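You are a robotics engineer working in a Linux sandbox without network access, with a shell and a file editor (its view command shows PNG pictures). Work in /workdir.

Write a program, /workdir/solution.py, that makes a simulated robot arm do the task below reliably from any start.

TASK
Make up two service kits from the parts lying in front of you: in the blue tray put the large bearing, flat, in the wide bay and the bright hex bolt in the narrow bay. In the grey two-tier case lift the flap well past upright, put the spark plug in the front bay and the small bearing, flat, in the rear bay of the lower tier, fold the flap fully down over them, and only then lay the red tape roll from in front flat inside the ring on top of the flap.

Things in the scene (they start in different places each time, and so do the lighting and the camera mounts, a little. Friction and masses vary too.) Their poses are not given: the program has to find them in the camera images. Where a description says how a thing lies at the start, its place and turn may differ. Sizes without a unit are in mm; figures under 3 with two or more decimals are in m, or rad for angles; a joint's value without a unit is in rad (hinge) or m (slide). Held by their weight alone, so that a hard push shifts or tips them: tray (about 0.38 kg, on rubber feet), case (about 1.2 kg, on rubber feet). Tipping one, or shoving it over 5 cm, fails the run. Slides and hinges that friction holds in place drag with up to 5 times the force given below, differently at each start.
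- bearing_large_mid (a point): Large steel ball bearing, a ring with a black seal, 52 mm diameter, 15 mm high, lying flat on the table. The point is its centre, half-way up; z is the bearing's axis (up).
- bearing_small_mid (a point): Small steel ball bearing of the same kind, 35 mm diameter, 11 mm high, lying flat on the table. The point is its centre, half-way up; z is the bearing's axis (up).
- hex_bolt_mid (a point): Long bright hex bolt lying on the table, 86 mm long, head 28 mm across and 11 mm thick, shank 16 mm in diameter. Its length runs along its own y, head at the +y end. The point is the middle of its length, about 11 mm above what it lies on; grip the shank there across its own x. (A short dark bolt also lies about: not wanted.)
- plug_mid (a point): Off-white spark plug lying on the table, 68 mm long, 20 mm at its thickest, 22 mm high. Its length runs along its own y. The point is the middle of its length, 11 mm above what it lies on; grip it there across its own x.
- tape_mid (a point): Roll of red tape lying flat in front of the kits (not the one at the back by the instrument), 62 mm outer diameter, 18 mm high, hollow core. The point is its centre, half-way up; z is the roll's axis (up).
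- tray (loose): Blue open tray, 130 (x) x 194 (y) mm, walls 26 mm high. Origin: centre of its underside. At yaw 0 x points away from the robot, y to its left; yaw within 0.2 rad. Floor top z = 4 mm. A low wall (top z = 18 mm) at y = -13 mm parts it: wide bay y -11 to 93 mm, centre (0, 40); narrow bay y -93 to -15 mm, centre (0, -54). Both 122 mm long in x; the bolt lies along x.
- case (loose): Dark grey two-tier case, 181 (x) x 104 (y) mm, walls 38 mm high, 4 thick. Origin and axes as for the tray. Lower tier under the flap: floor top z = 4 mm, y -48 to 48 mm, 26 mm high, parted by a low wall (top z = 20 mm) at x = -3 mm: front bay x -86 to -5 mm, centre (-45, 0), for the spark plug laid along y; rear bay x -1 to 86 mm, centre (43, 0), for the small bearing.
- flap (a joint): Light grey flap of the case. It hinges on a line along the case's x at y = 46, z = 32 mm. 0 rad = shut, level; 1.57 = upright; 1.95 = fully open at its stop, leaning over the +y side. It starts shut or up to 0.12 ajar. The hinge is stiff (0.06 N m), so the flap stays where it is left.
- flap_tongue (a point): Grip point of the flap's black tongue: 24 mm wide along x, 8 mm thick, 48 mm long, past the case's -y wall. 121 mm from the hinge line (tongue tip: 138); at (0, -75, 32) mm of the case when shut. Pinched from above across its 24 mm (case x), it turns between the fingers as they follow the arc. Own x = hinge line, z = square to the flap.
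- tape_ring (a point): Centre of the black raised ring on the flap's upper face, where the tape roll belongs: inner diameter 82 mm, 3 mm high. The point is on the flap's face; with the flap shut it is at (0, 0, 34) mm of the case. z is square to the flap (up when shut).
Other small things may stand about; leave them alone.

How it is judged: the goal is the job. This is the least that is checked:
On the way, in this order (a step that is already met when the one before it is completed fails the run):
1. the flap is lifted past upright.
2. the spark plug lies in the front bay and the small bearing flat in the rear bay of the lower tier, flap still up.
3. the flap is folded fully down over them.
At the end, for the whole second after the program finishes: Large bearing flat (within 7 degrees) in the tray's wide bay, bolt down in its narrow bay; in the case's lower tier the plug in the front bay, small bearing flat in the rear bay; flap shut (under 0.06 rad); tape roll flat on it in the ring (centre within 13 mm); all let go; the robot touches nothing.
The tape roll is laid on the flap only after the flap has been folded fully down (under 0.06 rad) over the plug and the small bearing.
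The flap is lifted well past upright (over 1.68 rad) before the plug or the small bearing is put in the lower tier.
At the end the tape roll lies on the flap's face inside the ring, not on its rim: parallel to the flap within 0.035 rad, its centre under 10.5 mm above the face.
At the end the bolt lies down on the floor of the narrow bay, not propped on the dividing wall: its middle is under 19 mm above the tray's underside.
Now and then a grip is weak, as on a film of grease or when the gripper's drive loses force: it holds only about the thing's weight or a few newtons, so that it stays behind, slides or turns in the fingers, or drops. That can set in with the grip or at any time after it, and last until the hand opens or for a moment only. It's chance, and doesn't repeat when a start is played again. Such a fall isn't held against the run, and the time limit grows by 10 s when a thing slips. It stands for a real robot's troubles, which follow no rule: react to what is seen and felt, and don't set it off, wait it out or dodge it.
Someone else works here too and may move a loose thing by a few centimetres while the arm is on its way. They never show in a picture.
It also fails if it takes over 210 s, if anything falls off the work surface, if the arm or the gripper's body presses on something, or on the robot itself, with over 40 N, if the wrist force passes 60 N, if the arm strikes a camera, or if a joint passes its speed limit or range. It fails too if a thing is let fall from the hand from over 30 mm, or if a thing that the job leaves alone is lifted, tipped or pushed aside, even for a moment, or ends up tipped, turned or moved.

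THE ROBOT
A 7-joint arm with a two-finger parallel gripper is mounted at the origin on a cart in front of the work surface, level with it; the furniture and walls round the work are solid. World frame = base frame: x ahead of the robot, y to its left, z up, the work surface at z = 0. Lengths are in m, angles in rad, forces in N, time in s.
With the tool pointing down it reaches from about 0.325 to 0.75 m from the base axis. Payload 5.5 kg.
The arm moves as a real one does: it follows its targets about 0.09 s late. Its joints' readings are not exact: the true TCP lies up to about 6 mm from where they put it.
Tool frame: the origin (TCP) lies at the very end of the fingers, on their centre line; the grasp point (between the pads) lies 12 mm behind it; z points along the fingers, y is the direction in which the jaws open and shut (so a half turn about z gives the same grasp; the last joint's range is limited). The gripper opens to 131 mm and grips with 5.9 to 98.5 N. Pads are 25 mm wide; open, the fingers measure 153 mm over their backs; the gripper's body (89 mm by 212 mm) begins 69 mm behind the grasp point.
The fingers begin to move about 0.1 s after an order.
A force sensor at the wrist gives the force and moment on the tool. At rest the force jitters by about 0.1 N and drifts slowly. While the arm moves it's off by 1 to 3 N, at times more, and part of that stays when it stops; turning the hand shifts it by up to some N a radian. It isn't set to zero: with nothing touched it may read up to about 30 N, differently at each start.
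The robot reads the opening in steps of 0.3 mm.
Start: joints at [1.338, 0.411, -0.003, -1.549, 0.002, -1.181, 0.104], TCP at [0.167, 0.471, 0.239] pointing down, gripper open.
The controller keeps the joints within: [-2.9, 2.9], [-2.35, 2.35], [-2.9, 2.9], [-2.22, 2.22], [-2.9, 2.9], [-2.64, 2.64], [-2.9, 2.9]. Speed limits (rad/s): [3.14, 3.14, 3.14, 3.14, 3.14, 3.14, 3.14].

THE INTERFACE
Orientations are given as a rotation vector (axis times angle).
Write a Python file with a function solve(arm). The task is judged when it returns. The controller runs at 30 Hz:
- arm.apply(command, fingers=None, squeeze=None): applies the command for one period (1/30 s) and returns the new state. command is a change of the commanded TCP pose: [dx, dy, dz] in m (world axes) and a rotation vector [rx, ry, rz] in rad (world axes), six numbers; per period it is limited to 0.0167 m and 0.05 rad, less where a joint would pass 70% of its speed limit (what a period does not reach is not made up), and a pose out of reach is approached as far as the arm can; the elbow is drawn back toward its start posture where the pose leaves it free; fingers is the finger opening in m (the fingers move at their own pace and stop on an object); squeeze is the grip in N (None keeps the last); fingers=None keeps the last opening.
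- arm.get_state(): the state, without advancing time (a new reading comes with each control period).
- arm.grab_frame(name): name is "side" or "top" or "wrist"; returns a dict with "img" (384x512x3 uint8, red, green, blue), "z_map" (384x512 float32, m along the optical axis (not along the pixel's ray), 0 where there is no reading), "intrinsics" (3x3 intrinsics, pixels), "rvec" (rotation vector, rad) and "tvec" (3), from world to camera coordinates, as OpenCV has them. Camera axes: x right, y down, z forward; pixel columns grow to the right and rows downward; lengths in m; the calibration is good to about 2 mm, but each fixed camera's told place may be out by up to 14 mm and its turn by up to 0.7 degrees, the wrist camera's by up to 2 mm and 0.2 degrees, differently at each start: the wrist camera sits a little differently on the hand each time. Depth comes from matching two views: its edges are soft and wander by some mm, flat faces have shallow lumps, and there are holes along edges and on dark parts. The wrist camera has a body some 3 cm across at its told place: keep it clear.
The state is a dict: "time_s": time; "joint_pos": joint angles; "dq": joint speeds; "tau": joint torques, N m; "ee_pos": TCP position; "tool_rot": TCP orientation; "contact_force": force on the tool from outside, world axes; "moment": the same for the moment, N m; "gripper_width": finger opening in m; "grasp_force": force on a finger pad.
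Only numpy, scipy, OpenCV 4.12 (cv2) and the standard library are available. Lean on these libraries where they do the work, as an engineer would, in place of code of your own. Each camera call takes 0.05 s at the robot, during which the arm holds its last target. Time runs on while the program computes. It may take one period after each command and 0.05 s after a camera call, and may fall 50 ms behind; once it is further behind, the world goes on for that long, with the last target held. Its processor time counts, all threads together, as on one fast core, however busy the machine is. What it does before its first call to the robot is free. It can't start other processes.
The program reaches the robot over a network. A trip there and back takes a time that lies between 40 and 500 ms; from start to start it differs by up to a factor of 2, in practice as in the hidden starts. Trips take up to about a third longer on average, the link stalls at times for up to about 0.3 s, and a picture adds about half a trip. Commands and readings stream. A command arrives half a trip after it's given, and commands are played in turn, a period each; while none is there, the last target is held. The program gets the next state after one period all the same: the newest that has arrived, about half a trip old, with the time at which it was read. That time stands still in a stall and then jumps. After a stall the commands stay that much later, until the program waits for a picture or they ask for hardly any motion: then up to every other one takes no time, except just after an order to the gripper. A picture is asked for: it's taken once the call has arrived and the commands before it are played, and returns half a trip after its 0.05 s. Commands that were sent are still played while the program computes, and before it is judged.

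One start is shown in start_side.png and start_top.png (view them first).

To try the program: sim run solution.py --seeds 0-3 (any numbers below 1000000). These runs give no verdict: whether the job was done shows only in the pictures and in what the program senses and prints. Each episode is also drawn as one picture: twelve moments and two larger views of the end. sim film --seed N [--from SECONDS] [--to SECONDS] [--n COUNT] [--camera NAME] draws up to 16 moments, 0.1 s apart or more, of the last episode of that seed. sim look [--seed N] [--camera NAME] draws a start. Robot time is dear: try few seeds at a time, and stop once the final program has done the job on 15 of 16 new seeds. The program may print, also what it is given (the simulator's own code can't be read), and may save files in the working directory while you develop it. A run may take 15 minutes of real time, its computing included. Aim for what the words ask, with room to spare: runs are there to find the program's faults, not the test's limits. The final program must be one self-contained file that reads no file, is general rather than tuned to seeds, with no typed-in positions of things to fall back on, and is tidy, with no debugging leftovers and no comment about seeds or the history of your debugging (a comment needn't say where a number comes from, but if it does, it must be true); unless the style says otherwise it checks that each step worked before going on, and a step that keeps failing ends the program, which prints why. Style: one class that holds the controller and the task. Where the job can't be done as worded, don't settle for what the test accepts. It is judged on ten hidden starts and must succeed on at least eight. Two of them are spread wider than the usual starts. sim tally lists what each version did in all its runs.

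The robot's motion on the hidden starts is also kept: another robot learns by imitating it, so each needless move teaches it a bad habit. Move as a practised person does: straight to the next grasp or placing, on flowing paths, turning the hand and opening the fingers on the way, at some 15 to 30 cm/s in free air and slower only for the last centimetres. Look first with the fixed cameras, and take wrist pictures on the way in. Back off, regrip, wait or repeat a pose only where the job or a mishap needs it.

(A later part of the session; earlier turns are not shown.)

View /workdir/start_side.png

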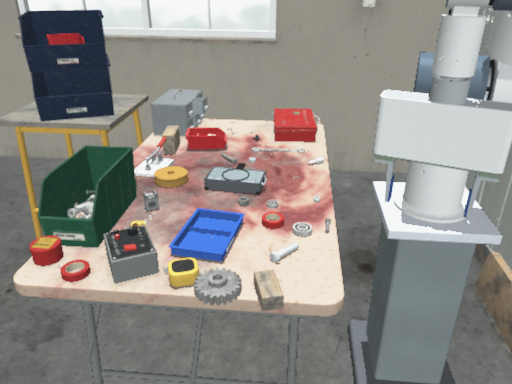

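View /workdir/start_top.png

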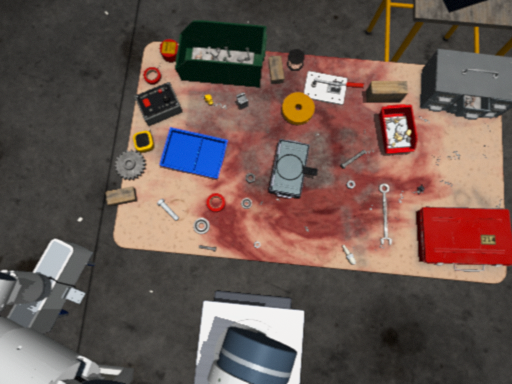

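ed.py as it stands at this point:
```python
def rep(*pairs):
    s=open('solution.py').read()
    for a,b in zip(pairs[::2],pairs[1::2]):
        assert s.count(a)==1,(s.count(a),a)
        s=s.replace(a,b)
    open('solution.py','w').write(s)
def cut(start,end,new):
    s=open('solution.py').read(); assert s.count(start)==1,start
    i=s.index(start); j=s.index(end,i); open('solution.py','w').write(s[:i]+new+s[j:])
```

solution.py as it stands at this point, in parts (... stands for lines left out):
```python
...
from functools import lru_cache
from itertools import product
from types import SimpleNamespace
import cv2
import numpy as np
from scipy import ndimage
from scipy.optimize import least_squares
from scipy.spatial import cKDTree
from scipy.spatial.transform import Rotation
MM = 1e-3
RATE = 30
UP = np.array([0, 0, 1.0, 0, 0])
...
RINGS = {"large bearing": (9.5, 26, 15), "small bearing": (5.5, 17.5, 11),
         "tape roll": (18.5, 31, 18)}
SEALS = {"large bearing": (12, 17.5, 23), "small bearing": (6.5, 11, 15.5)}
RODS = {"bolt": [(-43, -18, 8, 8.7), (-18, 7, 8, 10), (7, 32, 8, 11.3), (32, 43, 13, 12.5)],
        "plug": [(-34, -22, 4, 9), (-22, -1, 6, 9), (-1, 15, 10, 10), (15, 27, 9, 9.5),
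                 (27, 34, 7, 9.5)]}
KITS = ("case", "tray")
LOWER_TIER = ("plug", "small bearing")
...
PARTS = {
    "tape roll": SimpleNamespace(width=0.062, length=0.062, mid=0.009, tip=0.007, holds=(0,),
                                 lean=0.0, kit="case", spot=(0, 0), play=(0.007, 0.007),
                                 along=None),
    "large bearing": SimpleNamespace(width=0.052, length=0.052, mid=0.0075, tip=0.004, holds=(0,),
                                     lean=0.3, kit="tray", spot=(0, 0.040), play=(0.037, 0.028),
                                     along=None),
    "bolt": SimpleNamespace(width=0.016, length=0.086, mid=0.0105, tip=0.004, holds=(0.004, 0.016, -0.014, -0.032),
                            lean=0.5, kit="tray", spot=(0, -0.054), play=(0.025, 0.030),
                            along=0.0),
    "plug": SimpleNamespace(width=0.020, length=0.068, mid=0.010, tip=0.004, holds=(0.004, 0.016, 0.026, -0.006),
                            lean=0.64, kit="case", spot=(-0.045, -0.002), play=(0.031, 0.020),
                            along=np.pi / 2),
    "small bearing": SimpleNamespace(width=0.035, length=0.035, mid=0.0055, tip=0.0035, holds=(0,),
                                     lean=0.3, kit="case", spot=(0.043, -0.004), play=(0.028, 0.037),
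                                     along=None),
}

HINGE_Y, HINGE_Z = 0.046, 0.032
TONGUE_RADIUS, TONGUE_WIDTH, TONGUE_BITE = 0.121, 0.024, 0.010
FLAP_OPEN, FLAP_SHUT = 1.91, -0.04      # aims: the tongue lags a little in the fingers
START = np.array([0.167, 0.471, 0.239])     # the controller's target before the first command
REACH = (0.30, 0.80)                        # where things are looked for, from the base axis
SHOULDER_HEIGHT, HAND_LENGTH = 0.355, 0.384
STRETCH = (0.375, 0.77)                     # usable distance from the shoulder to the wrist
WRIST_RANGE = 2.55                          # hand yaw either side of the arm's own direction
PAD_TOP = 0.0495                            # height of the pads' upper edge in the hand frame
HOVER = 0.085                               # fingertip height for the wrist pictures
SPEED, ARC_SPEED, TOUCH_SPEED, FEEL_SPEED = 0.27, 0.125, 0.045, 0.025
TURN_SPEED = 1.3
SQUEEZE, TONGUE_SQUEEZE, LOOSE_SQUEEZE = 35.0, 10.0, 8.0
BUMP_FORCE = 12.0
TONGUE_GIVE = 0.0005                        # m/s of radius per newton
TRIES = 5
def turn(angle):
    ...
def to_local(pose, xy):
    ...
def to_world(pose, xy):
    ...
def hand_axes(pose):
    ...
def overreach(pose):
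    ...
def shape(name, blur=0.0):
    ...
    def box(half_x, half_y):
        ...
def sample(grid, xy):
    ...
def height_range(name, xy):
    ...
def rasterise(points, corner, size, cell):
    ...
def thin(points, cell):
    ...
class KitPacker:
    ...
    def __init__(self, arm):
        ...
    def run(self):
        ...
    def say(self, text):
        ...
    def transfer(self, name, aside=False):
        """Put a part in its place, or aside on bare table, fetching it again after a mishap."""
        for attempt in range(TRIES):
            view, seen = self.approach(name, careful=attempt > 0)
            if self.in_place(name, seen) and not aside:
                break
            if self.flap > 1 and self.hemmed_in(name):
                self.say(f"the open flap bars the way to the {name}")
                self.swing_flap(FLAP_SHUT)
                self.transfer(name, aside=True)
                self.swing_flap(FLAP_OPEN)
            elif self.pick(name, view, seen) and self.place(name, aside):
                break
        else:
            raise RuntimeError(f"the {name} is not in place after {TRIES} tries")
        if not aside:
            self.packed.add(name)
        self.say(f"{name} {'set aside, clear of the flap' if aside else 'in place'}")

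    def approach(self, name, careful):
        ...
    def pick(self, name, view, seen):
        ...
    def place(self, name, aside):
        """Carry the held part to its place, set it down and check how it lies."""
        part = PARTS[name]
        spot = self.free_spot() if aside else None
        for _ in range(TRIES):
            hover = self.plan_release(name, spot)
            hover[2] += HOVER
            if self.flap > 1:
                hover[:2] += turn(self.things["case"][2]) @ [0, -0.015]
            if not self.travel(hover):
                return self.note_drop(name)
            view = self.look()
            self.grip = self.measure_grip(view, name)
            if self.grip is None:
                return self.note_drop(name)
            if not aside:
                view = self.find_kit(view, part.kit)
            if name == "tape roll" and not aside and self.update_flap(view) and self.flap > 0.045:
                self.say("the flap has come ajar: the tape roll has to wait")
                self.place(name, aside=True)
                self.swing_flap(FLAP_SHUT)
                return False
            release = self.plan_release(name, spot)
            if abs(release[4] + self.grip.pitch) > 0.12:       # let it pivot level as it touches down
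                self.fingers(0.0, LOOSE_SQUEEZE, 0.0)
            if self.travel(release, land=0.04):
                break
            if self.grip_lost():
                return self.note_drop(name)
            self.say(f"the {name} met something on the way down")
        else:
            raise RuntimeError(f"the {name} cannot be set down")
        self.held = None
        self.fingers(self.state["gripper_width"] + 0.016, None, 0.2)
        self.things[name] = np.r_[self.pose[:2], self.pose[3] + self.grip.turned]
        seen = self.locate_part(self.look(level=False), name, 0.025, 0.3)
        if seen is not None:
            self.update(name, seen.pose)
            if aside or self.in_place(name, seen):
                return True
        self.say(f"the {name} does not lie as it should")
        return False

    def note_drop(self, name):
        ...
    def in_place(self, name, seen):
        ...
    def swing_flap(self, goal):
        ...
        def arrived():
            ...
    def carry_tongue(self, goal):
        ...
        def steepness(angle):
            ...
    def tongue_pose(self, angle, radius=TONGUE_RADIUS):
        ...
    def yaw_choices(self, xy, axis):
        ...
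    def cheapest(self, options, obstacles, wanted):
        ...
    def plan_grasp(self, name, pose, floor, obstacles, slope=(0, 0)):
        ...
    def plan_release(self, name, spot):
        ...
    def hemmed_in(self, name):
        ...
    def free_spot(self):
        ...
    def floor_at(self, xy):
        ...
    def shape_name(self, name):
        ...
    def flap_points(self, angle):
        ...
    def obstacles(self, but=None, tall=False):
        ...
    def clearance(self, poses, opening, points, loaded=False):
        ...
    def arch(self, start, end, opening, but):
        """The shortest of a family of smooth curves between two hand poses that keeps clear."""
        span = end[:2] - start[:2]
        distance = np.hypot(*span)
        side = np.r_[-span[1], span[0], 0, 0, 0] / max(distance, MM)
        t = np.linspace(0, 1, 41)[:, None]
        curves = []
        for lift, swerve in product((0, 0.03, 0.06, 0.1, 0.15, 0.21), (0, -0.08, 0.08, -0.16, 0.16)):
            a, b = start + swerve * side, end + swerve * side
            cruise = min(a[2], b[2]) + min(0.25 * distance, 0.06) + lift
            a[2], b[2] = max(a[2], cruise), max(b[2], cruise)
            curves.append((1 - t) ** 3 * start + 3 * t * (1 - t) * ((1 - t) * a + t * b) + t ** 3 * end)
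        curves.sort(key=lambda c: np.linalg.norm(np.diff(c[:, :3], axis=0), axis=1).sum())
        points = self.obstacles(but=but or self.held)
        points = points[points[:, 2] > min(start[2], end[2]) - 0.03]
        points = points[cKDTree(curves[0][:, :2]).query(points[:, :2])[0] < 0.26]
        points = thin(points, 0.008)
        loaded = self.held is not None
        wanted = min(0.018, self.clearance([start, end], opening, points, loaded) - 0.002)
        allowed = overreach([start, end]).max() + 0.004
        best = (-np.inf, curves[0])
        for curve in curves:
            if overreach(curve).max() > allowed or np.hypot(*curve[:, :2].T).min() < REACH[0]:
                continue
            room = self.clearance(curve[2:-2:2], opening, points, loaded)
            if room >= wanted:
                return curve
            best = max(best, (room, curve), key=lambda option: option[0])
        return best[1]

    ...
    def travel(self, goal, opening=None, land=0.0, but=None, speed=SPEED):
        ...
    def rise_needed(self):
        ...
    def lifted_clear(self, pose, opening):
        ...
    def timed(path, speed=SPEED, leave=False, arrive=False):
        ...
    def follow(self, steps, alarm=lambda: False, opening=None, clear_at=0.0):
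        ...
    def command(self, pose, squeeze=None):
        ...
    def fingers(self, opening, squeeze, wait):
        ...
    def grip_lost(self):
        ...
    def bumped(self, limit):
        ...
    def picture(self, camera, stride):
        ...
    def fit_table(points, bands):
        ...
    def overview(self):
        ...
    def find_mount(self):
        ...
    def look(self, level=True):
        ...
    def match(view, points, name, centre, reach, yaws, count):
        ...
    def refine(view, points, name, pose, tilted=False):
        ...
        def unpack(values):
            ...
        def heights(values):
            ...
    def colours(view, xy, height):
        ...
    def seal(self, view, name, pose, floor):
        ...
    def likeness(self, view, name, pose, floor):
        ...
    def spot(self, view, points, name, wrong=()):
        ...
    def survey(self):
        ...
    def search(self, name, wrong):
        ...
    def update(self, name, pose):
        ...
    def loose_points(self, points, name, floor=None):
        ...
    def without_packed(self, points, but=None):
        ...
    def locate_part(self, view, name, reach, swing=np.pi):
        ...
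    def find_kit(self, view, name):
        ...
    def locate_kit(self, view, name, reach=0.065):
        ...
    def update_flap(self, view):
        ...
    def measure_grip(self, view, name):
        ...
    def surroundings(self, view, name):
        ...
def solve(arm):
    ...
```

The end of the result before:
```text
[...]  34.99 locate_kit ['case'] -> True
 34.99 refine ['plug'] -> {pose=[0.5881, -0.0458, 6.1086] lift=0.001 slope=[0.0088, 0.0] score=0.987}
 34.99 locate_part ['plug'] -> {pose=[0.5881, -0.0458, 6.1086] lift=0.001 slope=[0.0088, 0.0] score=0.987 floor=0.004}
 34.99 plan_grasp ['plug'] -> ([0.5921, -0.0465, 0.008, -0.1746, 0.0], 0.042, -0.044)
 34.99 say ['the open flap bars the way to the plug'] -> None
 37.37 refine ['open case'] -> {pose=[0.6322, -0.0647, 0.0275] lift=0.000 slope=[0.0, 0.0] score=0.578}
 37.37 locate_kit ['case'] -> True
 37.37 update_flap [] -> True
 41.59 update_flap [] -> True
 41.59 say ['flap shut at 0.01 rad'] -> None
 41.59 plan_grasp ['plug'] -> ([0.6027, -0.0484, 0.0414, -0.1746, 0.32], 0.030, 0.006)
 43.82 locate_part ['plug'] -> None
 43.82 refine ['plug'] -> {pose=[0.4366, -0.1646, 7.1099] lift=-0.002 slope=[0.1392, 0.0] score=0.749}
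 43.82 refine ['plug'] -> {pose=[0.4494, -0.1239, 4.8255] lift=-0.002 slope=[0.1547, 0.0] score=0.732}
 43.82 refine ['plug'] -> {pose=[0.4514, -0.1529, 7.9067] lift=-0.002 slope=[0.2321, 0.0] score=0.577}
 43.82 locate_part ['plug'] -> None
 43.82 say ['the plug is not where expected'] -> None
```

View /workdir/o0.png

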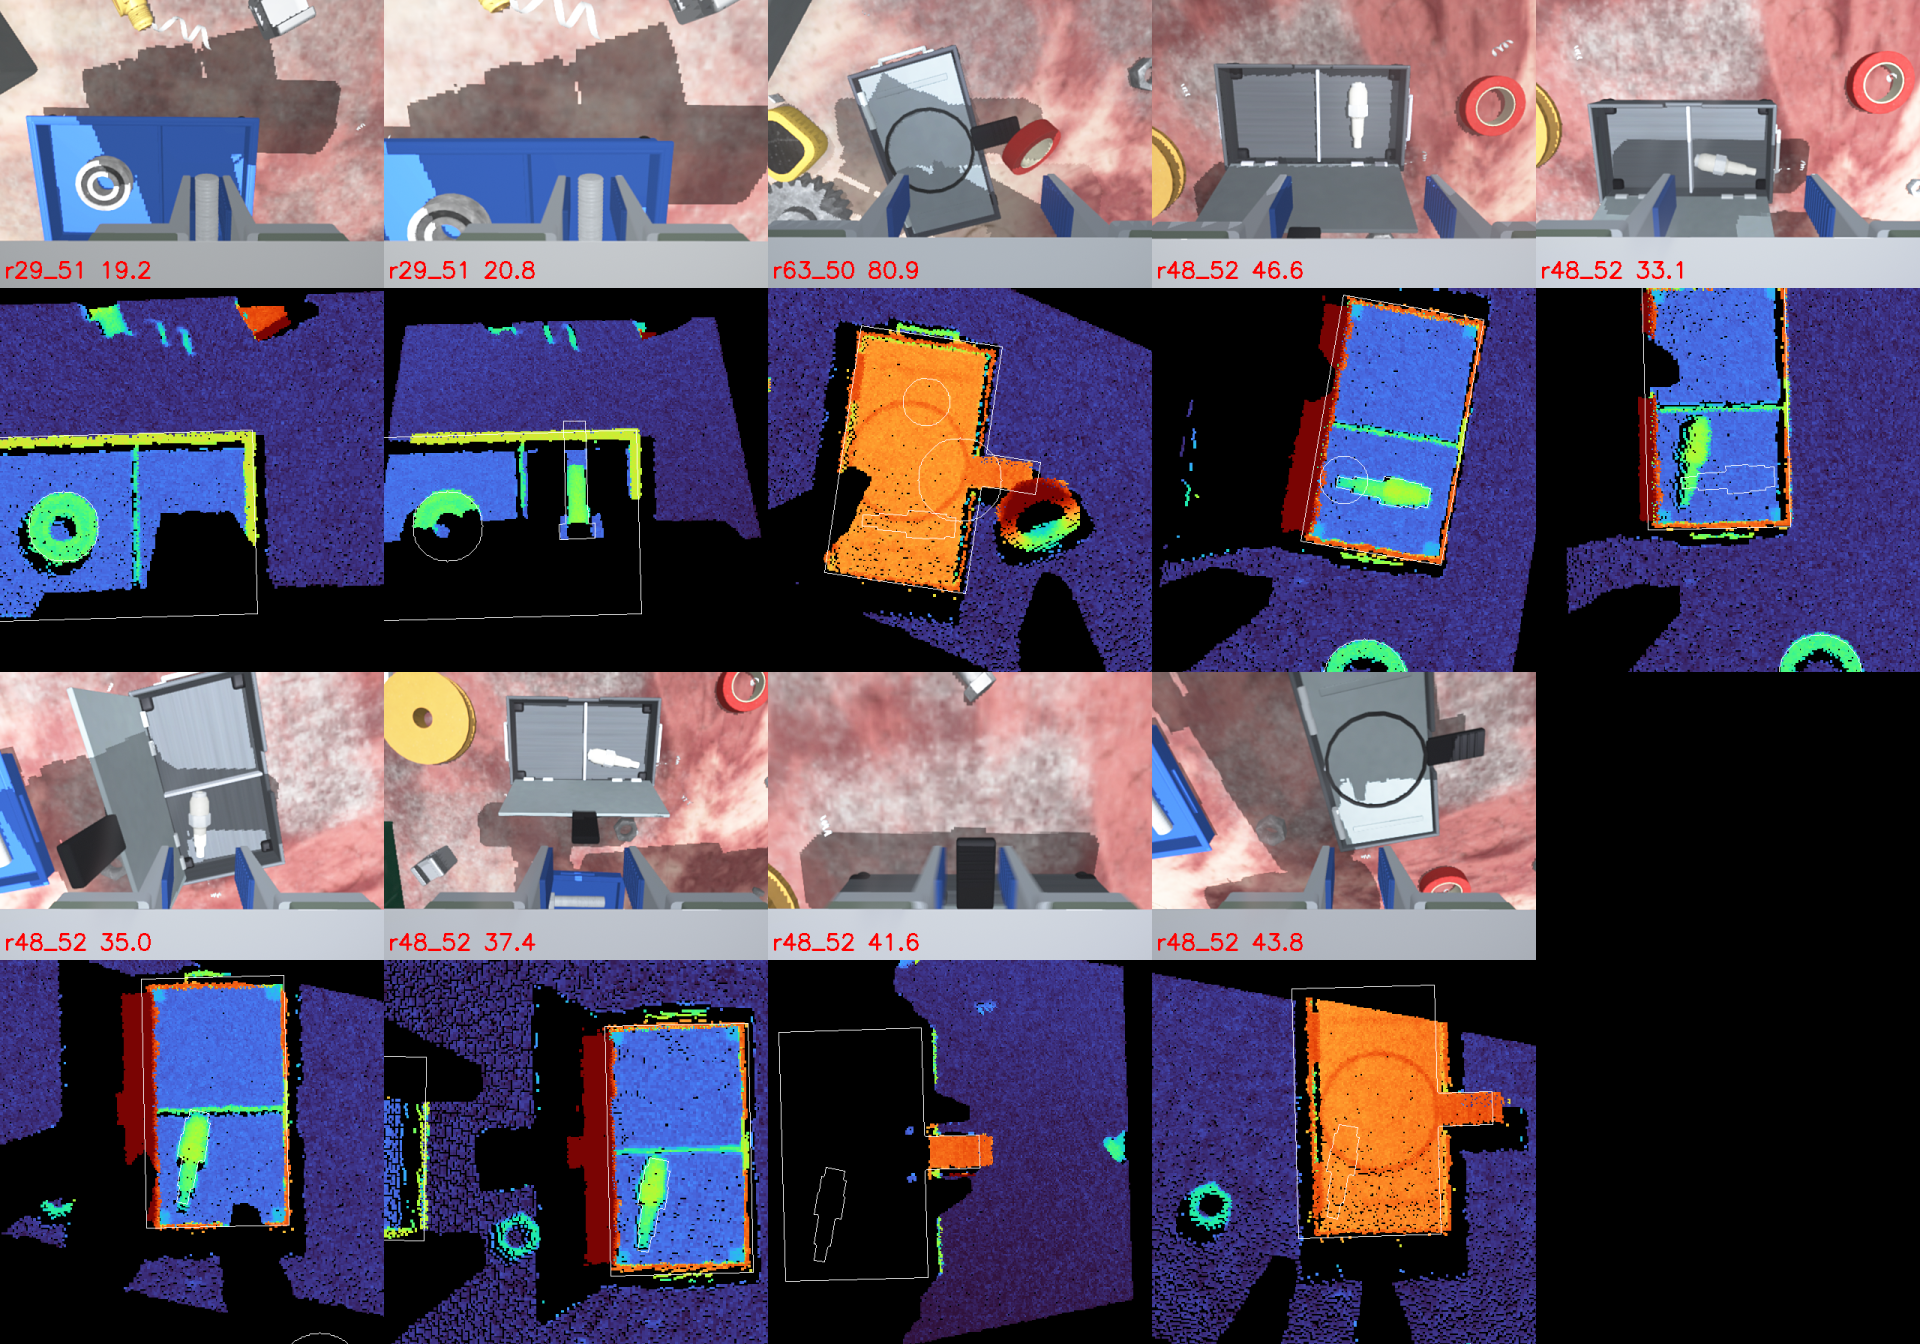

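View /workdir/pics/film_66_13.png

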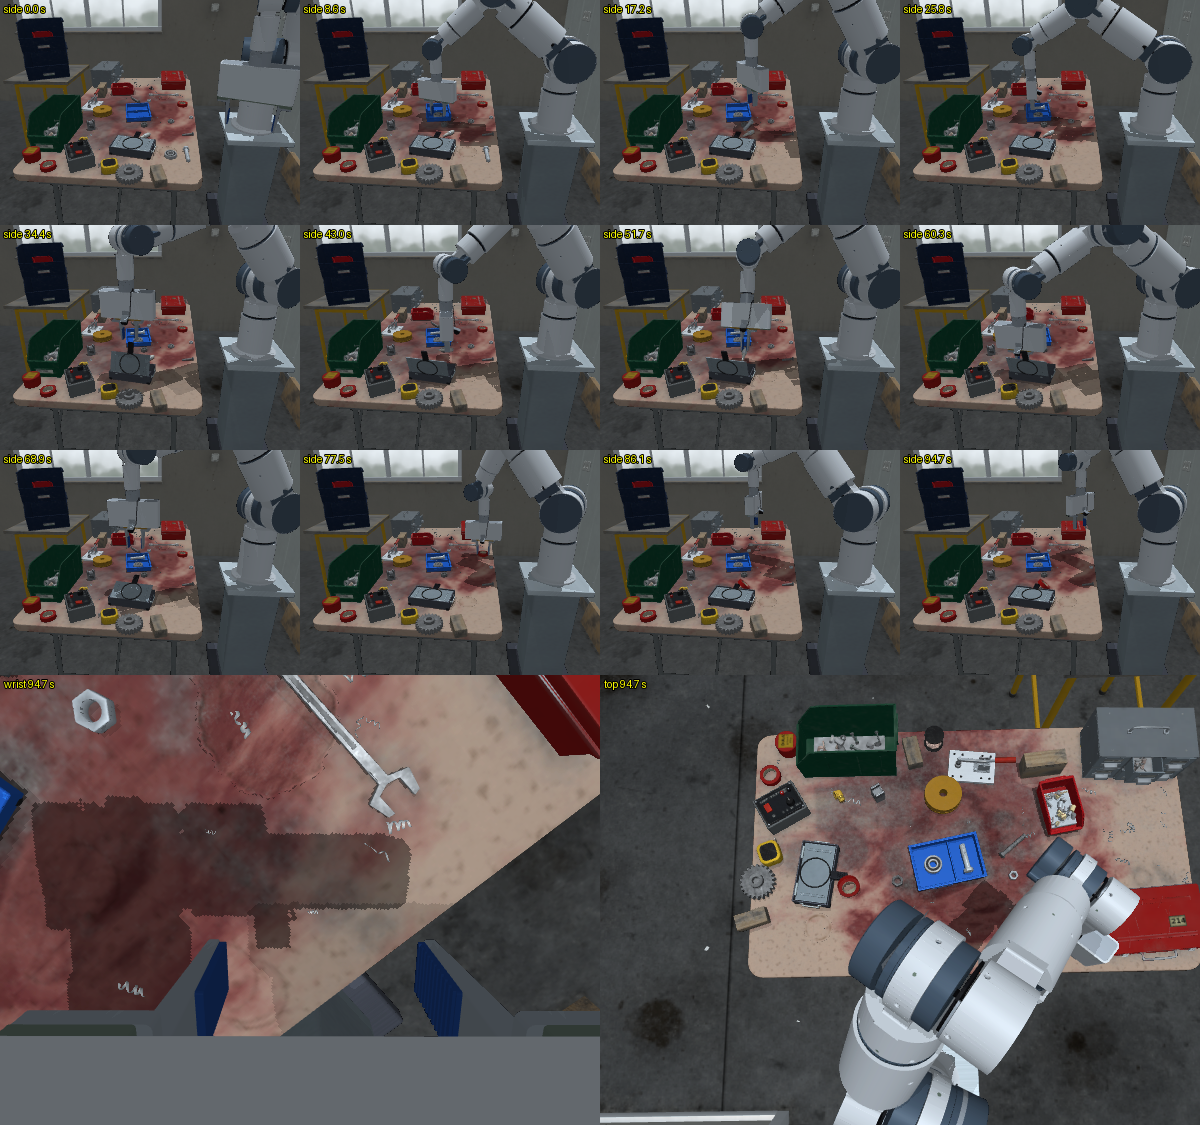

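```bash
cd /workdir; python3 - <<'E'
from ed import *
rep('play=(0.031, 0.020)','play=(0.033, 0.040)',
'if self.flap > 1 and self.hemmed_in(name):','if self.flap > 1 and seen.floor == 0 and self.hemmed_in(name):',
'''        self.things[name] = np.r_[self.pose[:2], self.pose[3] + self.grip.turned]
''','''        centre = self.pose[:3] + self.axes.apply(self.grip.centre)
        self.things[name] = np.r_[centre[:2], self.pose[3] + self.grip.turned]
''',
'''        curves.sort(key=lambda c: np.linalg.norm(np.diff(c[:, :3], axis=0), axis=1).sum())
''','''        loaded = self.held is not None
        scale = (1, 1, 2 if loaded else 1)                # a load is carried low where it can be
        curves.sort(key=lambda c: np.linalg.norm(np.diff(c[:, :3], axis=0) * scale, axis=1).sum())
''','        loaded = self.held is not None\n        wanted','        wanted')
E
cat solution.py devtail.py > dev.py; sim run dev.py --seeds 20-27 | grep -v -E "in place|drawn"; sed -n 25,620p solution.py
```

```text
seed 20: ran (59.9 s, 0.88 s of it while the program computed)
  peaks (forces smoothed over 0.04 s; joint_speed as a share of its limit): {'wrist_N': 17.31, 'joint_speed': 0.35}; upsets: ['plug was moved 26 mm at 2.9 s']
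  printed:
    [ 25.1 s] flap open at 1.82 rad
    [ 48.6 s] flap shut at 0.01 rad
    [ 58.4 s] both kits are made up
    log data/r68_505_1295_
seed 21: ran (57.75 s, 1.07 s of it while the program computed)
  peaks (forces smoothed over 0.04 s; joint_speed as a share of its limit): {'wrist_N': 18.71, 'joint_speed': 0.36}
  printed:
    [ 25.2 s] flap open at 1.88 rad
    [ 46.8 s] flap shut at 0.01 rad
    [ 56.3 s] both kits are made up
    log data/r33_543_1291_
seed 22: ran (57.06 s, 0.83 s of it while the program computed)
  peaks (forces smoothed over 0.04 s; joint_speed as a share of its limit): {'wrist_N': 19.99, 'joint_speed': 0.41}
  printed:
    [ 25.5 s] flap open at 1.91 rad
    [ 47.3 s] flap shut at 0.00 rad
    [ 55.5 s] both kits are made up
    log data/r23_528_1293_
seed 23: ran (60.94 s, 0.86 s of it while the program computed)
  peaks (forces smoothed over 0.04 s; joint_speed as a share of its limit): {'wrist_N': 20.13, 'joint_speed': 0.38}; upsets: ['plug was moved 27 mm at 1.6 s']
  printed:
    [ 24.7 s] flap open at 1.88 rad
    [ 49.0 s] flap shut at 0.01 rad
    [ 59.4 s] both kits are made up
    log data/r48_503_1289_
seed 24: ran (58.44 s, 0.78 s of it while the program computed)
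  peaks (forces smoothed over 0.04 s; joint_speed as a share of its limit): {'wrist_N': 20.55, 'joint_speed': 0.38}; upsets: ['plug was moved 35 mm at 2.2 s']
  printed:
    [ 23.6 s] flap open at 1.96 rad
    [ 48.0 s] flap shut at 0.03 rad
    [ 56.9 s] both kits are made up
    log data/r63_491_1271_
seed 25: ran (57.88 s, 0.84 s of it while the program computed)
  peaks (forces smoothed over 0.04 s; joint_speed as a share of its limit): {'wrist_N': 20.37, 'joint_speed': 0.42}
  printed:
    [ 24.8 s] flap open at 1.90 rad
    [ 47.4 s] flap shut at 0.01 rad
    [ 56.3 s] both kits are made up
    log data/r58_490_1280_
seed 26: ran (55.29 s, 0.82 s of it while the program computed)
  peaks (forces smoothed over 0.04 s; joint_speed as a share of its limit): {'wrist_N': 16.61, 'joint_speed': 0.32}
  printed:
    [ 24.3 s] flap open at 1.85 rad
    [ 44.0 s] flap shut at 0.00 rad
    [ 53.8 s] both kits are made up
    log data/r18_501_1277_
seed 27: ran (58.03 s, 0.82 s of it while the program computed)
  peaks (forces smoothed over 0.04 s; joint_speed as a share of its limit): {'wrist_N': 19.97, 'joint_speed': 0.49}; upsets: ['plug was moved 32 mm at 1.8 s']
  printed:
    [ 25.2 s] flap open at 1.91 rad
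    [ 47.3 s] flap shut at 0.01 rad
    [ 56.6 s] both kits are made up
    log data/r28_509_1299_
8 run

# Shapes in mm. Rings: inner radius, outer radius, height. Seals: radii of the inner race, the
# black seal and the outer race. Rods: cylinders as (from x, to x, radius, height of the axis).
RINGS = {"large bearing": (9.5, 26, 15), "small bearing": (5.5, 17.5, 11),
         "tape roll": (18.5, 31, 18)}
SEALS = {"large bearing": (12, 17.5, 23), "small bearing": (6.5, 11, 15.5)}
RODS = {"bolt": [(-43, -18, 8, 8.7), (-18, 7, 8, 10), (7, 32, 8, 11.3), (32, 43, 13, 12.5)],
        "plug": [(-34, -22, 4, 9), (-22, -1, 6, 9), (-1, 15, 10, 10), (15, 27, 9, 9.5),
                 (27, 34, 7, 9.5)]}
KITS = ("case", "tray")
LOWER_TIER = ("plug", "small bearing")

# width: between the jaws; mid: height of the centre; tip: fingertip height for the grasp;
# holds: grasp points along its x, best first; lean: most the hand may pitch; spot, play, along:
# place in the kit, how far from it the centre may lie, and a rod's direction there.
PARTS = {
    "tape roll": SimpleNamespace(width=0.062, length=0.062, mid=0.009, tip=0.007, holds=(0,),
                                 lean=0.0, kit="case", spot=(0, 0), play=(0.007, 0.007),
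                                 along=None),
    "large bearing": SimpleNamespace(width=0.052, length=0.052, mid=0.0075, tip=0.004, holds=(0,),
                                     lean=0.3, kit="tray", spot=(0, 0.040), play=(0.037, 0.028),
                                     along=None),
    "bolt": SimpleNamespace(width=0.016, length=0.086, mid=0.0105, tip=0.004, holds=(0.004, 0.016, -0.014, -0.032),
                            lean=0.5, kit="tray", spot=(0, -0.054), play=(0.025, 0.030),
                            along=0.0),
    "plug": SimpleNamespace(width=0.020, length=0.068, mid=0.010, tip=0.004, holds=(0.004, 0.016, 0.026, -0.006),
                            lean=0.64, kit="case", spot=(-0.045, -0.002), play=(0.033, 0.040),
                            along=np.pi / 2),
    "small bearing": SimpleNamespace(width=0.035, length=0.035, mid=0.0055, tip=0.0035, holds=(0,),
                                     lean=0.3, kit="case", spot=(0.043, -0.004), play=(0.028, 0.037),
                                     along=None),
}

HINGE_Y, HINGE_Z = 0.046, 0.032
TONGUE_RADIUS, TONGUE_WIDTH, TONGUE_BITE = 0.121, 0.024, 0.010
FLAP_OPEN, FLAP_SHUT = 1.91, -0.04      # aims: the tongue lags a little in the fingers

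START = np.array([0.167, 0.471, 0.239])     # the controller's target before the first command
REACH = (0.30, 0.80)                        # where things are looked for, from the base axis
SHOULDER_HEIGHT, HAND_LENGTH = 0.355, 0.384
STRETCH = (0.375, 0.77)                     # usable distance from the shoulder to the wrist
WRIST_RANGE = 2.55                          # hand yaw either side of the arm's own direction
PAD_TOP = 0.0495                            # height of the pads' upper edge in the hand frame
HOVER = 0.085                               # fingertip height for the wrist pictures
SPEED, ARC_SPEED, TOUCH_SPEED, FEEL_SPEED = 0.27, 0.125, 0.045, 0.025
TURN_SPEED = 1.3
SQUEEZE, TONGUE_SQUEEZE, LOOSE_SQUEEZE = 35.0, 10.0, 8.0
BUMP_FORCE = 12.0
TONGUE_GIVE = 0.0005                        # m/s of radius per newton
TRIES = 5


def turn(angle):
    c, s = np.cos(angle), np.sin(angle)
    return np.array([[c, -s], [s, c]])


def to_local(pose, xy):
    return (np.asarray(xy) - pose[:2]) @ turn(pose[2])


def to_world(pose, xy):
    return np.asarray(xy) @ turn(pose[2]).T + pose[:2]


def hand_axes(pose):
    return Rotation.from_euler("ZY", np.asarray(pose)[..., 3:5])


def overreach(pose):
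    """How far hand poses would put the wrist outside the arm's usable range."""
    pose = np.asarray(pose)
    wrist = pose[..., :3] + hand_axes(pose).apply([0, 0, HAND_LENGTH])
    stretch = np.linalg.norm(wrist - [0, 0, SHOULDER_HEIGHT], axis=-1)
    return abs(stretch - np.clip(stretch, *STRETCH))


@lru_cache(maxsize=None)
def shape(name, blur=0.0):
    """A thing seen from above, on a 1 mm grid about its origin: its height, its silhouette and
    its footprint with a rim of table round it."""
    if blur:
        sharp = shape(name)
        return SimpleNamespace(height=cv2.GaussianBlur(sharp.height, (0, 0), blur), area=sharp.area,
                               solid=cv2.GaussianBlur(sharp.solid, (0, 0), blur))
    x, y = np.mgrid[-140:141, -140:141].astype(float)
    h = np.zeros_like(x)

    def box(half_x, half_y):
        return (abs(x) <= half_x) & (abs(y) <= half_y)

    if name in RINGS:
        inner, outer, top = RINGS[name]
        h[(np.hypot(x, y) >= inner) & (np.hypot(x, y) <= outer)] = top
    elif name in RODS:
        for start, end, radius, axis in RODS[name]:
            on = (x >= start) & (x <= end) & (abs(y) <= radius)
            h[on] = axis + np.sqrt(radius ** 2 - y[on] ** 2)
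    elif name == "tray":
        h[box(67, 99)] = 26
        h[box(60, 92)] = 4
        h[box(60, 92) & (abs(y + 13) <= 2)] = 18
    elif name == "case":
        h[box(91, 52)] = 38
        h[box(86, 47)] = 34
        h[box(12, 92) & (y < -42)] = 36
    else:
        h[box(91, 52)] = 38
        h[box(86, 47)] = 4
        h[box(2, 47) & (x <= 0) | box(5, 47) & (x <= -1)] = 20
        h[box(14, 52) & (y < -47)] = 28
    area = ndimage.distance_transform_edt(~ndimage.binary_fill_holes(h > 0)) <= 7
    half = int(np.hypot(x, y)[area].max()) + 1
    crop = np.s_[140 - half:141 + half, 140 - half:141 + half]
    return SimpleNamespace(height=np.float32(h[crop] * MM), solid=np.float32(h[crop] > 0),
                           area=np.float32(area[crop]))


def sample(grid, xy):
    """Values of a shape's grid at points given in the shape's own frame."""
    index = np.moveaxis(np.asarray(xy) / MM + len(grid) // 2, -1, 0)
    return ndimage.map_coordinates(grid, index, float, order=1)


def height_range(name, xy):
    """A shape's greatest and least height within 3 mm of points in its own frame."""
    return [sample(spread(shape(name).height, np.ones((7, 7))), xy)
            for spread in (cv2.dilate, cv2.erode)]


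def rasterise(points, corner, size, cell):
    """Mean height of the points in each cell of a grid, and which cells hold any."""
    index = np.rint((points[:, :2] - corner) / cell).astype(int)
    inside = ((index >= 0) & (index < size)).all(1)
    flat = np.ravel_multi_index(index[inside].T, size)
    count = np.bincount(flat, minlength=np.prod(size))
    height = np.bincount(flat, points[inside, 2], np.prod(size)) / np.maximum(count, 1)
    return np.float32(height.reshape(size)), np.float32(count.reshape(size) > 0)


def thin(points, cell):
    """The highest point of each cell of a horizontal grid."""
    points = points[np.argsort(-points[:, 2])]
    key = np.floor(points[:, :2] / cell) @ [4096, 1]
    return points[np.unique(key, return_index=True)[1]]


class KitPacker:
    """The arm's controller and the kit-making task."""

    def __init__(self, arm):
        cv2.setNumThreads(1)
        for name, blur in product([*PARTS, *KITS, "open case"], (1.5, 3.0)):
            shape(name, blur)
        self.arm = arm
        self.state = arm.get_state()
        x_axis = Rotation.from_rotvec(self.state["tool_rot"]).apply([1, 0, 0])
        self.pose = np.r_[START, np.arctan2(x_axis[1], x_axis[0]), 0.0]    # as commanded
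        self.axes = hand_axes(self.pose)
        self.mount = None               # the hand frame as the wrist camera sees it
        self.opening = self.state["gripper_width"]
        self.table = np.zeros(3)        # the table's plane in the arm's own coordinates
        self.level = 0.0                # that plane's height under the hand
        self.things = {}                # name -> pose
        self.rough = set()              # things that only the top camera has seen
        self.top_errors = []            # wrist camera's places less the top camera's
        self.top_shift = np.zeros(2)
        self.clutter = np.empty((0, 3))
        self.bare_spots = np.empty((0, 2))
        self.flap = 0.0
        self.held = None
        self.grip = None                # the held part's centre and pitch in the hand frame
        self.last_held_at = None
        self.dropped = None
        self.packed = set()
        self.rest_force = self.state["contact_force"]

    # ------------------------------------------------------------------ the job

    def run(self):
        try:
            self.find_mount()
            self.survey()
            self.transfer("large bearing")
            self.transfer("bolt")
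            for name in LOWER_TIER:
                if self.hemmed_in(name):
                    self.transfer(name, aside=True)
            self.swing_flap(FLAP_OPEN)
            for name in LOWER_TIER:
                self.transfer(name)
            self.swing_flap(FLAP_SHUT)
            self.transfer("tape roll")
            self.follow(self.timed(np.linspace(self.pose, self.pose + 0.08 * UP, 20), leave=True))
            self.say("both kits are made up")
        except RuntimeError as reason:
            self.say(f"stopped: {reason}")

    def say(self, text):
        print(f"[{self.state['time_s']:5.1f} s] {text}")

    def transfer(self, name, aside=False):
        """Put a part in its place, or aside on bare table, fetching it again after a mishap."""
        for attempt in range(TRIES):
            view, seen = self.approach(name, careful=attempt > 0)
            if self.in_place(name, seen) and not aside:
                break
            if self.flap > 1 and seen.floor == 0 and self.hemmed_in(name):
                self.say(f"the open flap bars the way to the {name}")
                self.swing_flap(FLAP_SHUT)
                self.transfer(name, aside=True)
                self.swing_flap(FLAP_OPEN)
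            elif self.pick(name, view, seen) and self.place(name, aside):
                break
        else:
            raise RuntimeError(f"the {name} is not in place after {TRIES} tries")
        if not aside:
            self.packed.add(name)
        self.say(f"{name} {'set aside, clear of the flap' if aside else 'in place'}")

    def approach(self, name, careful):
        """Bring the hand over a part and locate it there with the wrist camera."""
        wrong = []
        for _ in range(2 * TRIES):
            pose = self.things[name]
            floor = self.floor_at(pose[:2])
            if name == self.dropped:                      # take a wide view of where it fell
                yaws = self.yaw_choices(pose[:2], None)
                yaw = yaws[abs(yaws - self.pose[3]).argmin()]
                hover, opening = np.r_[pose[:2], 0.13, yaw, 0], 0.09
            else:
                hover, opening, _ = self.plan_grasp(name, pose, floor, self.obstacles(but=name))
                hover[2] = floor + HOVER
            self.dropped = None
            self.travel(hover, opening)
            view = self.look()
            for kit in KITS:
                if careful and np.hypot(*(self.things[kit][:2] - hover[:2])) < 0.13:
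                    self.locate_kit(view, kit)
            seen = self.locate_part(view, name, 0.06) or self.locate_part(view, name, 0.2)
            if seen is None:
                self.say(f"the {name} is not where expected")
                wrong.append(pose[:2])
                self.search(name, wrong)
                continue
            self.update(name, seen.pose)
            moved = np.hypot(*(seen.pose[:2] - pose[:2]))
            if moved < (0.006 if careful else 0.05):      # a dropped part must have come to rest
                return view, seen
        raise RuntimeError(f"the {name} cannot be found")

    def pick(self, name, view, seen):
        """Go down from the picture's pose and close the fingers on a part."""
        grasp, opening, room = self.plan_grasp(name, seen.pose, seen.floor + max(seen.lift, 0),
                                               self.surroundings(view, name), seen.slope)
        if room < 0.0005:
            self.say(f"no room for the fingers round the {name}")
            return False
        speed = SPEED
        if room < 0.005 or abs(grasp[4] - self.pose[4]) > 0.1 or seen.lift > 0.004:
            self.travel(grasp + 0.04 * UP, opening)       # a tight spot: line up, then feel the way
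< truncated lines 319-389 >
...f.flap > 1.74 if goal > 1 else self.flap < 0.035

        for attempt in range(TRIES):
            hover = self.tongue_pose(self.flap) + 0.075 * UP
            hover[2] = max(hover[2], 0.12)
            self.travel(hover, TONGUE_WIDTH + 0.024)
            view = self.look()
            if attempt == 0:
                view = self.find_kit(view, "case")
            else:                                         # a half-open flap may hide the case
                self.locate_kit(view, "case")
            if self.update_flap(view) and arrived():
                break
            if not self.travel(self.tongue_pose(self.flap), land=0.035, but="case"):
                self.say("the fingers met something on the way down to the tongue")
                continue
            self.carry_tongue(goal)
            view = self.look(level=False)
            if self.flap > 1.4:
                self.locate_kit(view, "case")
            if not self.update_flap(view):                # left behind the hand, out of view
                self.follow(self.timed(np.linspace(self.pose, self.pose + (0.22 - self.pose[2]) * UP)))
                if not self.update_flap(self.look()):
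                    raise RuntimeError("the wrist camera does not show the flap")
            if arrived():
                break
            self.say(f"the flap stayed behind at {self.flap:.2f} rad")
        else:
            raise RuntimeError(f"the flap does not reach {goal:.2f} rad")
        self.say(f"flap {'open' if goal > 1 else 'shut'} at {self.flap:.2f} rad")

    def carry_tongue(self, goal):
        """Pinch the tongue, take it round to an angle and let go. The arc's radius gives way to
        the force along the flap, held slightly inward so that the case stays on its feet."""
        def steepness(angle):
            return np.interp(angle, (1.05, 1.6), (0, 1))

        self.rest_force = self.state["contact_force"]
        self.fingers(0.0, TONGUE_SQUEEZE, 0.3)
        arc = np.array([[TONGUE_RADIUS * angle, 0, 0] for angle in np.linspace(self.flap, goal, 60)])
        give = 0.0
        for angle in self.timed(arc, ARC_SPEED, arrive=True)[:, 0] / TONGUE_RADIUS:
            force = self.state["contact_force"] - self.rest_force
            outward = np.r_[turn(self.things["case"][2]) @ [0, -np.cos(angle)], np.sin(angle)]
            excess = force @ outward - 8.0 * steepness(angle)
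            give = np.clip(give + TONGUE_GIVE * excess / RATE, -0.005, 0.005)
            inward = 0.006 * max(steepness(angle) - steepness(self.flap), 0)
            self.command(self.tongue_pose(angle, TONGUE_RADIUS + give - inward))
            if self.state["gripper_width"] < TONGUE_WIDTH / 2 or self.bumped(30):
                break
        _, y = to_local(self.things["case"], self.state["ee_pos"][:2])
        self.flap = max(np.arctan2(self.state["ee_pos"][2] - self.level + TONGUE_BITE - HINGE_Z,
                                   HINGE_Y - y), 0.0)             # until a picture tells better
        self.fingers(TONGUE_WIDTH + 0.032, None, 0.2)

    # ------------------------------------------------------------------ planning

    def tongue_pose(self, angle, radius=TONGUE_RADIUS):
        """Hand pose that holds the tongue, with the camera on the side away from the hinge."""
        case = self.things["case"]
        xy = to_world(case, [0, HINGE_Y - radius * np.cos(angle)])
        z = HINGE_Z + radius * np.sin(angle) - TONGUE_BITE
        return np.r_[xy, z, case[2] - np.pi / 2, 0.0]

    def yaw_choices(self, xy, axis):
        """Hand yaws within the wrist's range: along an axis, or any if there is none."""
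        yaws = (self.pose[3] + np.arange(-20, 21) * np.pi / 12 if axis is None
                else axis + np.arange(-4, 5) * np.pi)
        return yaws[abs(yaws - np.arctan2(xy[1], xy[0])) < WRIST_RANGE]

    def cheapest(self, options, obstacles, wanted):
        """Of (cost, hand pose, opening), the best once too little room is counted as a cost."""
        best = (np.inf, None, None, None)
        for cost, pose, opening in sorted(options, key=lambda option: option[0]):
            if cost >= best[0]:
                break
            room = self.clearance([pose, pose + 0.04 * UP], opening, obstacles)
            between = hand_axes(pose).inv().apply(obstacles - pose[:3]) - [0, 0, 0.04]
            if (abs(between) < (0.0125, opening / 2, 0.04)).all(1).sum() > 2:
                room = min(room, 0.0)                     # the jaws would close on something else
            cost += 10 * max(1 - room / wanted, 0) ** 2 + 10 * (room < 0.002)
            cost += 1000 * overreach([pose, pose + HOVER * UP]).max()
            if cost < best[0]:
                best = (cost, pose, opening, room)
        return best[1:]

    def plan_grasp(self, name, pose, floor, obstacles, slope=(0, 0)):
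        """The hand pose and opening for a part that ask least turning and leave enough room."""
        part = PARTS[name]
        xy = pose[:2]
        kit_yaw = self.things[part.kit][2]
        leans = np.unique(np.array([-1, -0.5, 0, 0.5, 1]) * part.lean)
        options = []
        for yaw, pitch, gap, hold in product(self.yaw_choices(xy, pose[2] if name in RODS else None),
                                             leans, (0.011, 0.005), part.holds):
            cost = (abs(yaw - self.pose[3]) + 5 * abs(pitch) + 1.5 * (gap < 0.01)
                    + 120 * abs(hold - part.holds[0]))
            if name in LOWER_TIER:                        # the hand must also fit beside the flap
                if hold * np.cos(yaw - pose[2]) + 0.085 * np.sin(pitch) < -0.013:
                    continue
                cost += 0.9 * abs(yaw - (kit_yaw - np.pi / 2))
            if np.hypot(*slope) > 0.1:                    # jaws on the level sides of a tilted part
                cost += 15 * abs((turn(pose[2] - yaw) @ slope)[1])
            tip = to_world(pose, [hold, 0]) - turn(yaw) @ [0.004 * np.sin(pitch), 0]
            z = floor + part.tip + 0.010 * abs(np.sin(pitch))
            options.append((cost, np.r_[tip, z, yaw, pitch], part.width + 2 * gap))
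        near = np.hypot(*(obstacles[:, :2] - xy).T) < np.where(obstacles[:, 2] > 0.045, 0.2, 0.08)
        return self.cheapest(options, obstacles[near & (obstacles[:, 2] > floor + 0.002)], 0.008)

    def plan_release(self, name, spot):
        """The hand pose that sets the held part level on its place, or on a given spot."""
        part, grip = PARTS[name], self.grip
        axis = None
        if spot is None:
            kit = self.things[part.kit]
            spot = to_world(kit, part.spot)
            axis = None if part.along is None else kit[2] + part.along
        floor = self.floor_at(spot)
        level = 0.0 if abs(grip.pitch) < 0.06 else np.clip(-grip.pitch, -0.65, 0.65)
        options = []
        for yaw, pitch in product(self.yaw_choices(spot, axis), {level, level / 2, 0.0}):
            pose = np.r_[spot, floor + part.mid + 0.0015, yaw, pitch]
            pose[:3] -= hand_axes(pose).apply(grip.centre)
            pose[2] = max(pose[2], floor + 0.004 + 0.010 * abs(np.sin(pitch)))
            cost = abs(yaw - self.pose[3]) + 10 * abs(pitch - level)
            if self.flap > 1 and np.sin(yaw - self.things["case"][2]) > -0.9:
                cost += 20                                # camera on the side away from the flap
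            options.append((cost, pose, part.width + 0.016))
        obstacles = self.obstacles(but=name)
        near = np.hypot(*(obstacles[:, :2] - spot).T) < np.where(obstacles[:, 2] > 0.045, 0.2, 0.08)
        return self.cheapest(options, obstacles[near & (obstacles[:, 2] > floor + 0.005)], 0.010)[0]

    def hemmed_in(self, name):
        """Whether the open flap leaves the hand no way to grasp a part."""
        pose = self.things[name]
        flap = self.flap_points(self.flap if self.flap > 1 else FLAP_OPEN)
        room = self.plan_grasp(name, pose, self.floor_at(pose[:2]), flap)[2]
        return room < (0.002 if self.flap > 1 else 0.005)

    def free_spot(self):
        """The nearest patch of bare table well away from the flap."""
        spots = self.bare_spots + self.top_shift
        room = cKDTree(self.obstacles(but=self.held)[:, :2]).query(spots)[0]
        to_flap = cKDTree(self.flap_points(FLAP_OPEN)[:, :2]).query(spots)[0]
        spots = spots[(room > 0.06) & (to_flap > 0.14)]
        if not len(spots):
            raise RuntimeError("no bare table to set a part aside on")
        return spots[np.hypot(*(spots - self.pose[:2]).T).argmin()]

    def floor_at(self, xy):
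        """Height of what a part at this place lies on."""
        if (abs(to_local(self.things["tray"], xy)) < (0.065, 0.097)).all():
            return 0.004
        local = to_local(self.things["case"], xy)
        if (abs(local) < (0.090, 0.052)).all():
            return 0.004 if self.flap > 0.3 else 0.034 + self.flap * (HINGE_Y - local[1])
        return 0.0

    def shape_name(self, name):
        return "open case" if name == "case" and self.flap > 0.3 else name

    def flap_points(self, angle):
        x, r = np.mgrid[-88:89:8, 2:139:8].reshape(2, -1) * MM
        x, r = np.array([x, r])[:, (r < 0.099) | (abs(x) < 0.017)]
        xy = to_world(self.things["case"], np.c_[x, HINGE_Y - r * np.cos(angle)])
        return np.c_[xy, HINGE_Z + r * np.sin(angle)]

    def obstacles(self, but=None, tall=False):
        """Points on everything that stands on the table."""
        clouds = [self.clutter + np.r_[self.top_shift, 0]]
        for name, pose in self.things.items():
            if name != but:
                height = ndimage.maximum_filter(shape(self.shape_name(name)).height, 3)[::4, ::4]
                cells = np.argwhere(height > 0.005)
                xy = to_world(pose, (4 * cells - len(shape(self.shape_name(name)).height) // 2) * MM)
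                floor = 0.0 if name in KITS else self.floor_at(pose[:2])
                clouds.append(np.c_[xy, floor + height[tuple(cells.T)]])
        if but != "case":
            clouds.append(self.flap_points(self.flap))
        points = np.vstack(clouds)
        return points[points[:, 2] > 0.045] if tall else points

    def clearance(self, poses, opening, points, loaded=False):
        """Least distance from the points to the hand, and to its load, over some hand poses."""
        if not len(points):
            return 1.0
        poses = np.asarray(poses)
        local = (points - poses[:, None, :3]) @ hand_axes(poses).as_matrix()
        local[..., 1] = abs(local[..., 1])
        # centre, half size and the allowance it gets; all are symmetric about the hand's x-z plane
        boxes = [((0, opening / 2 + 0.006, 0.04), (0.0125, 0.006, 0.04), 0.0),     # fingers
                 ((0, 0, 0.19), (0.0445, 0.106, 0.109), 0.006),                    # body
                 ((0.07, 0, 0.19), (0.028, 0.03, 0.028), 0.006)]                   # camera
        if loaded:
            along, across = abs(turn(self.grip.pitch)) @ [PARTS[self.held].length / 2, 0.012]
            boxes.append((self.grip.centre * [1, 0, 1], (along, opening / 2, across), 0.0))
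        least = np.inf
        for centre, half, allowance in boxes:
            out = abs(local - centre) - half
            deepest = out.max(-1).min()
            gap = deepest if deepest < 0 else np.sqrt((np.maximum(out, 0) ** 2).sum(-1).min())
            least = min(least, gap - allowance)
        return least

    def arch(self, start, end, opening, but):
        """The shortest of a family of smooth curves between two hand poses that keeps clear."""
        span = end[:2] - start[:2]
        distance = np.hypot(*span)
        side = np.r_[-span[1], span[0], 0, 0, 0] / max(distance, MM)
        t = np.linspace(0, 1, 41)[:, None]
        curves = []
        for lift, swerve in product((0, 0.03, 0.06, 0.1, 0.15, 0.21), (0, -0.08, 0.08, -0.16, 0.16)):
            a, b = start + swerve * side, end + swerve * side
            cruise = min(a[2], b[2]) + min(0.25 * distance, 0.06) + lift
            a[2], b[2] = max(a[2], cruise), max(b[2], cruise)
            curves.append((1 - t) ** 3 * start + 3 * t * (1 - t) * ((1 - t) * a + t * b) + t ** 3 * end)
        loaded = self.held is not None
        scale = (1, 1, 2 if loaded else 1)                # a load is carried low where it can be
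        curves.sort(key=lambda c: np.linalg.norm(np.diff(c[:, :3], axis=0) * scale, axis=1).sum())
        points = self.obstacles(but=but or self.held)
        points = points[points[:, 2] > min(start[2], end[2]) - 0.03]
        points = points[cKDTree(curves[0][:, :2]).query(points[:, :2])[0] < 0.26]
        points = thin(points, 0.008)
        wanted = min(0.018, self.clearance([start, end], opening, points, loaded) - 0.002)
        allowed = overreach([start, end]).max() + 0.004
        best = (-np.inf, curves[0])
        for curve in curves:
            if overreach(curve).max() > allowed or np.hypot(*curve[:, :2].T).min() < REACH[0]:
                continue
            room = self.clearance(curve[2:-2:2], opening, points, loaded)
            if room >= wanted:
                return curve
            best = max(best, (room, curve), key=lambda option: option[0])
        return best[1]

    # ------------------------------------------------------------------ motion

    def travel(self, goal, opening=None, land=0.0, but=None, speed=SPEED):
        """Move to a hand pose in one sweep, leaving any contact and landing straight up and down.
        Returns False if the held part is lost or the hand is stopped short."""
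        rise = 0.0 if land else self.rise_needed()
        if not land:
            goal = self.lifted_clear(goal, opening or self.opening)
        start = self.pose + rise * UP
        end = goal + min(land, max(self.pose[2] - goal[2], 0)) * UP
        width = PARTS[self.held].width if self.held else opening or self.opening
        path = np.vstack([np.linspace(self.pose, start, 10), self.arch(start, end, width, but),
                          np.linspace(end, goal, 10)])
        if land and opening is not None:
            self.fingers(opening, None, 0.0)
        steps = self.timed(path, speed, leave=rise > 0, arrive=land > 0)
        done = self.follow(steps, lambda: self.grip_lost() or (land and self.bumped(BUMP_FORCE)),
                           opening, clear_at=min(start[2], steps[:, 2].max()) - 0.005)
        if done or self.grip_lost():
            return not self.grip_lost()
        # Stopped by contact: take the pressure off, and accept it if it is the floor itself.
        touch = self.pose.copy()
        touch[2] = max(self.state["ee_pos"][2] - self.level + 0.001, touch[2])
        self.follow(np.linspace(self.pose, touch, 5)[1:])
        return touch[2] - goal[2] < 0.006

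    def rise_needed(self):
        """How far the fingers must go straight up to be out from among things."""
        points = self.obstacles(but=self.held)
        near = points[np.hypot(*(points[:, :2] - self.pose[:2]).T) < 0.06, 2]
```

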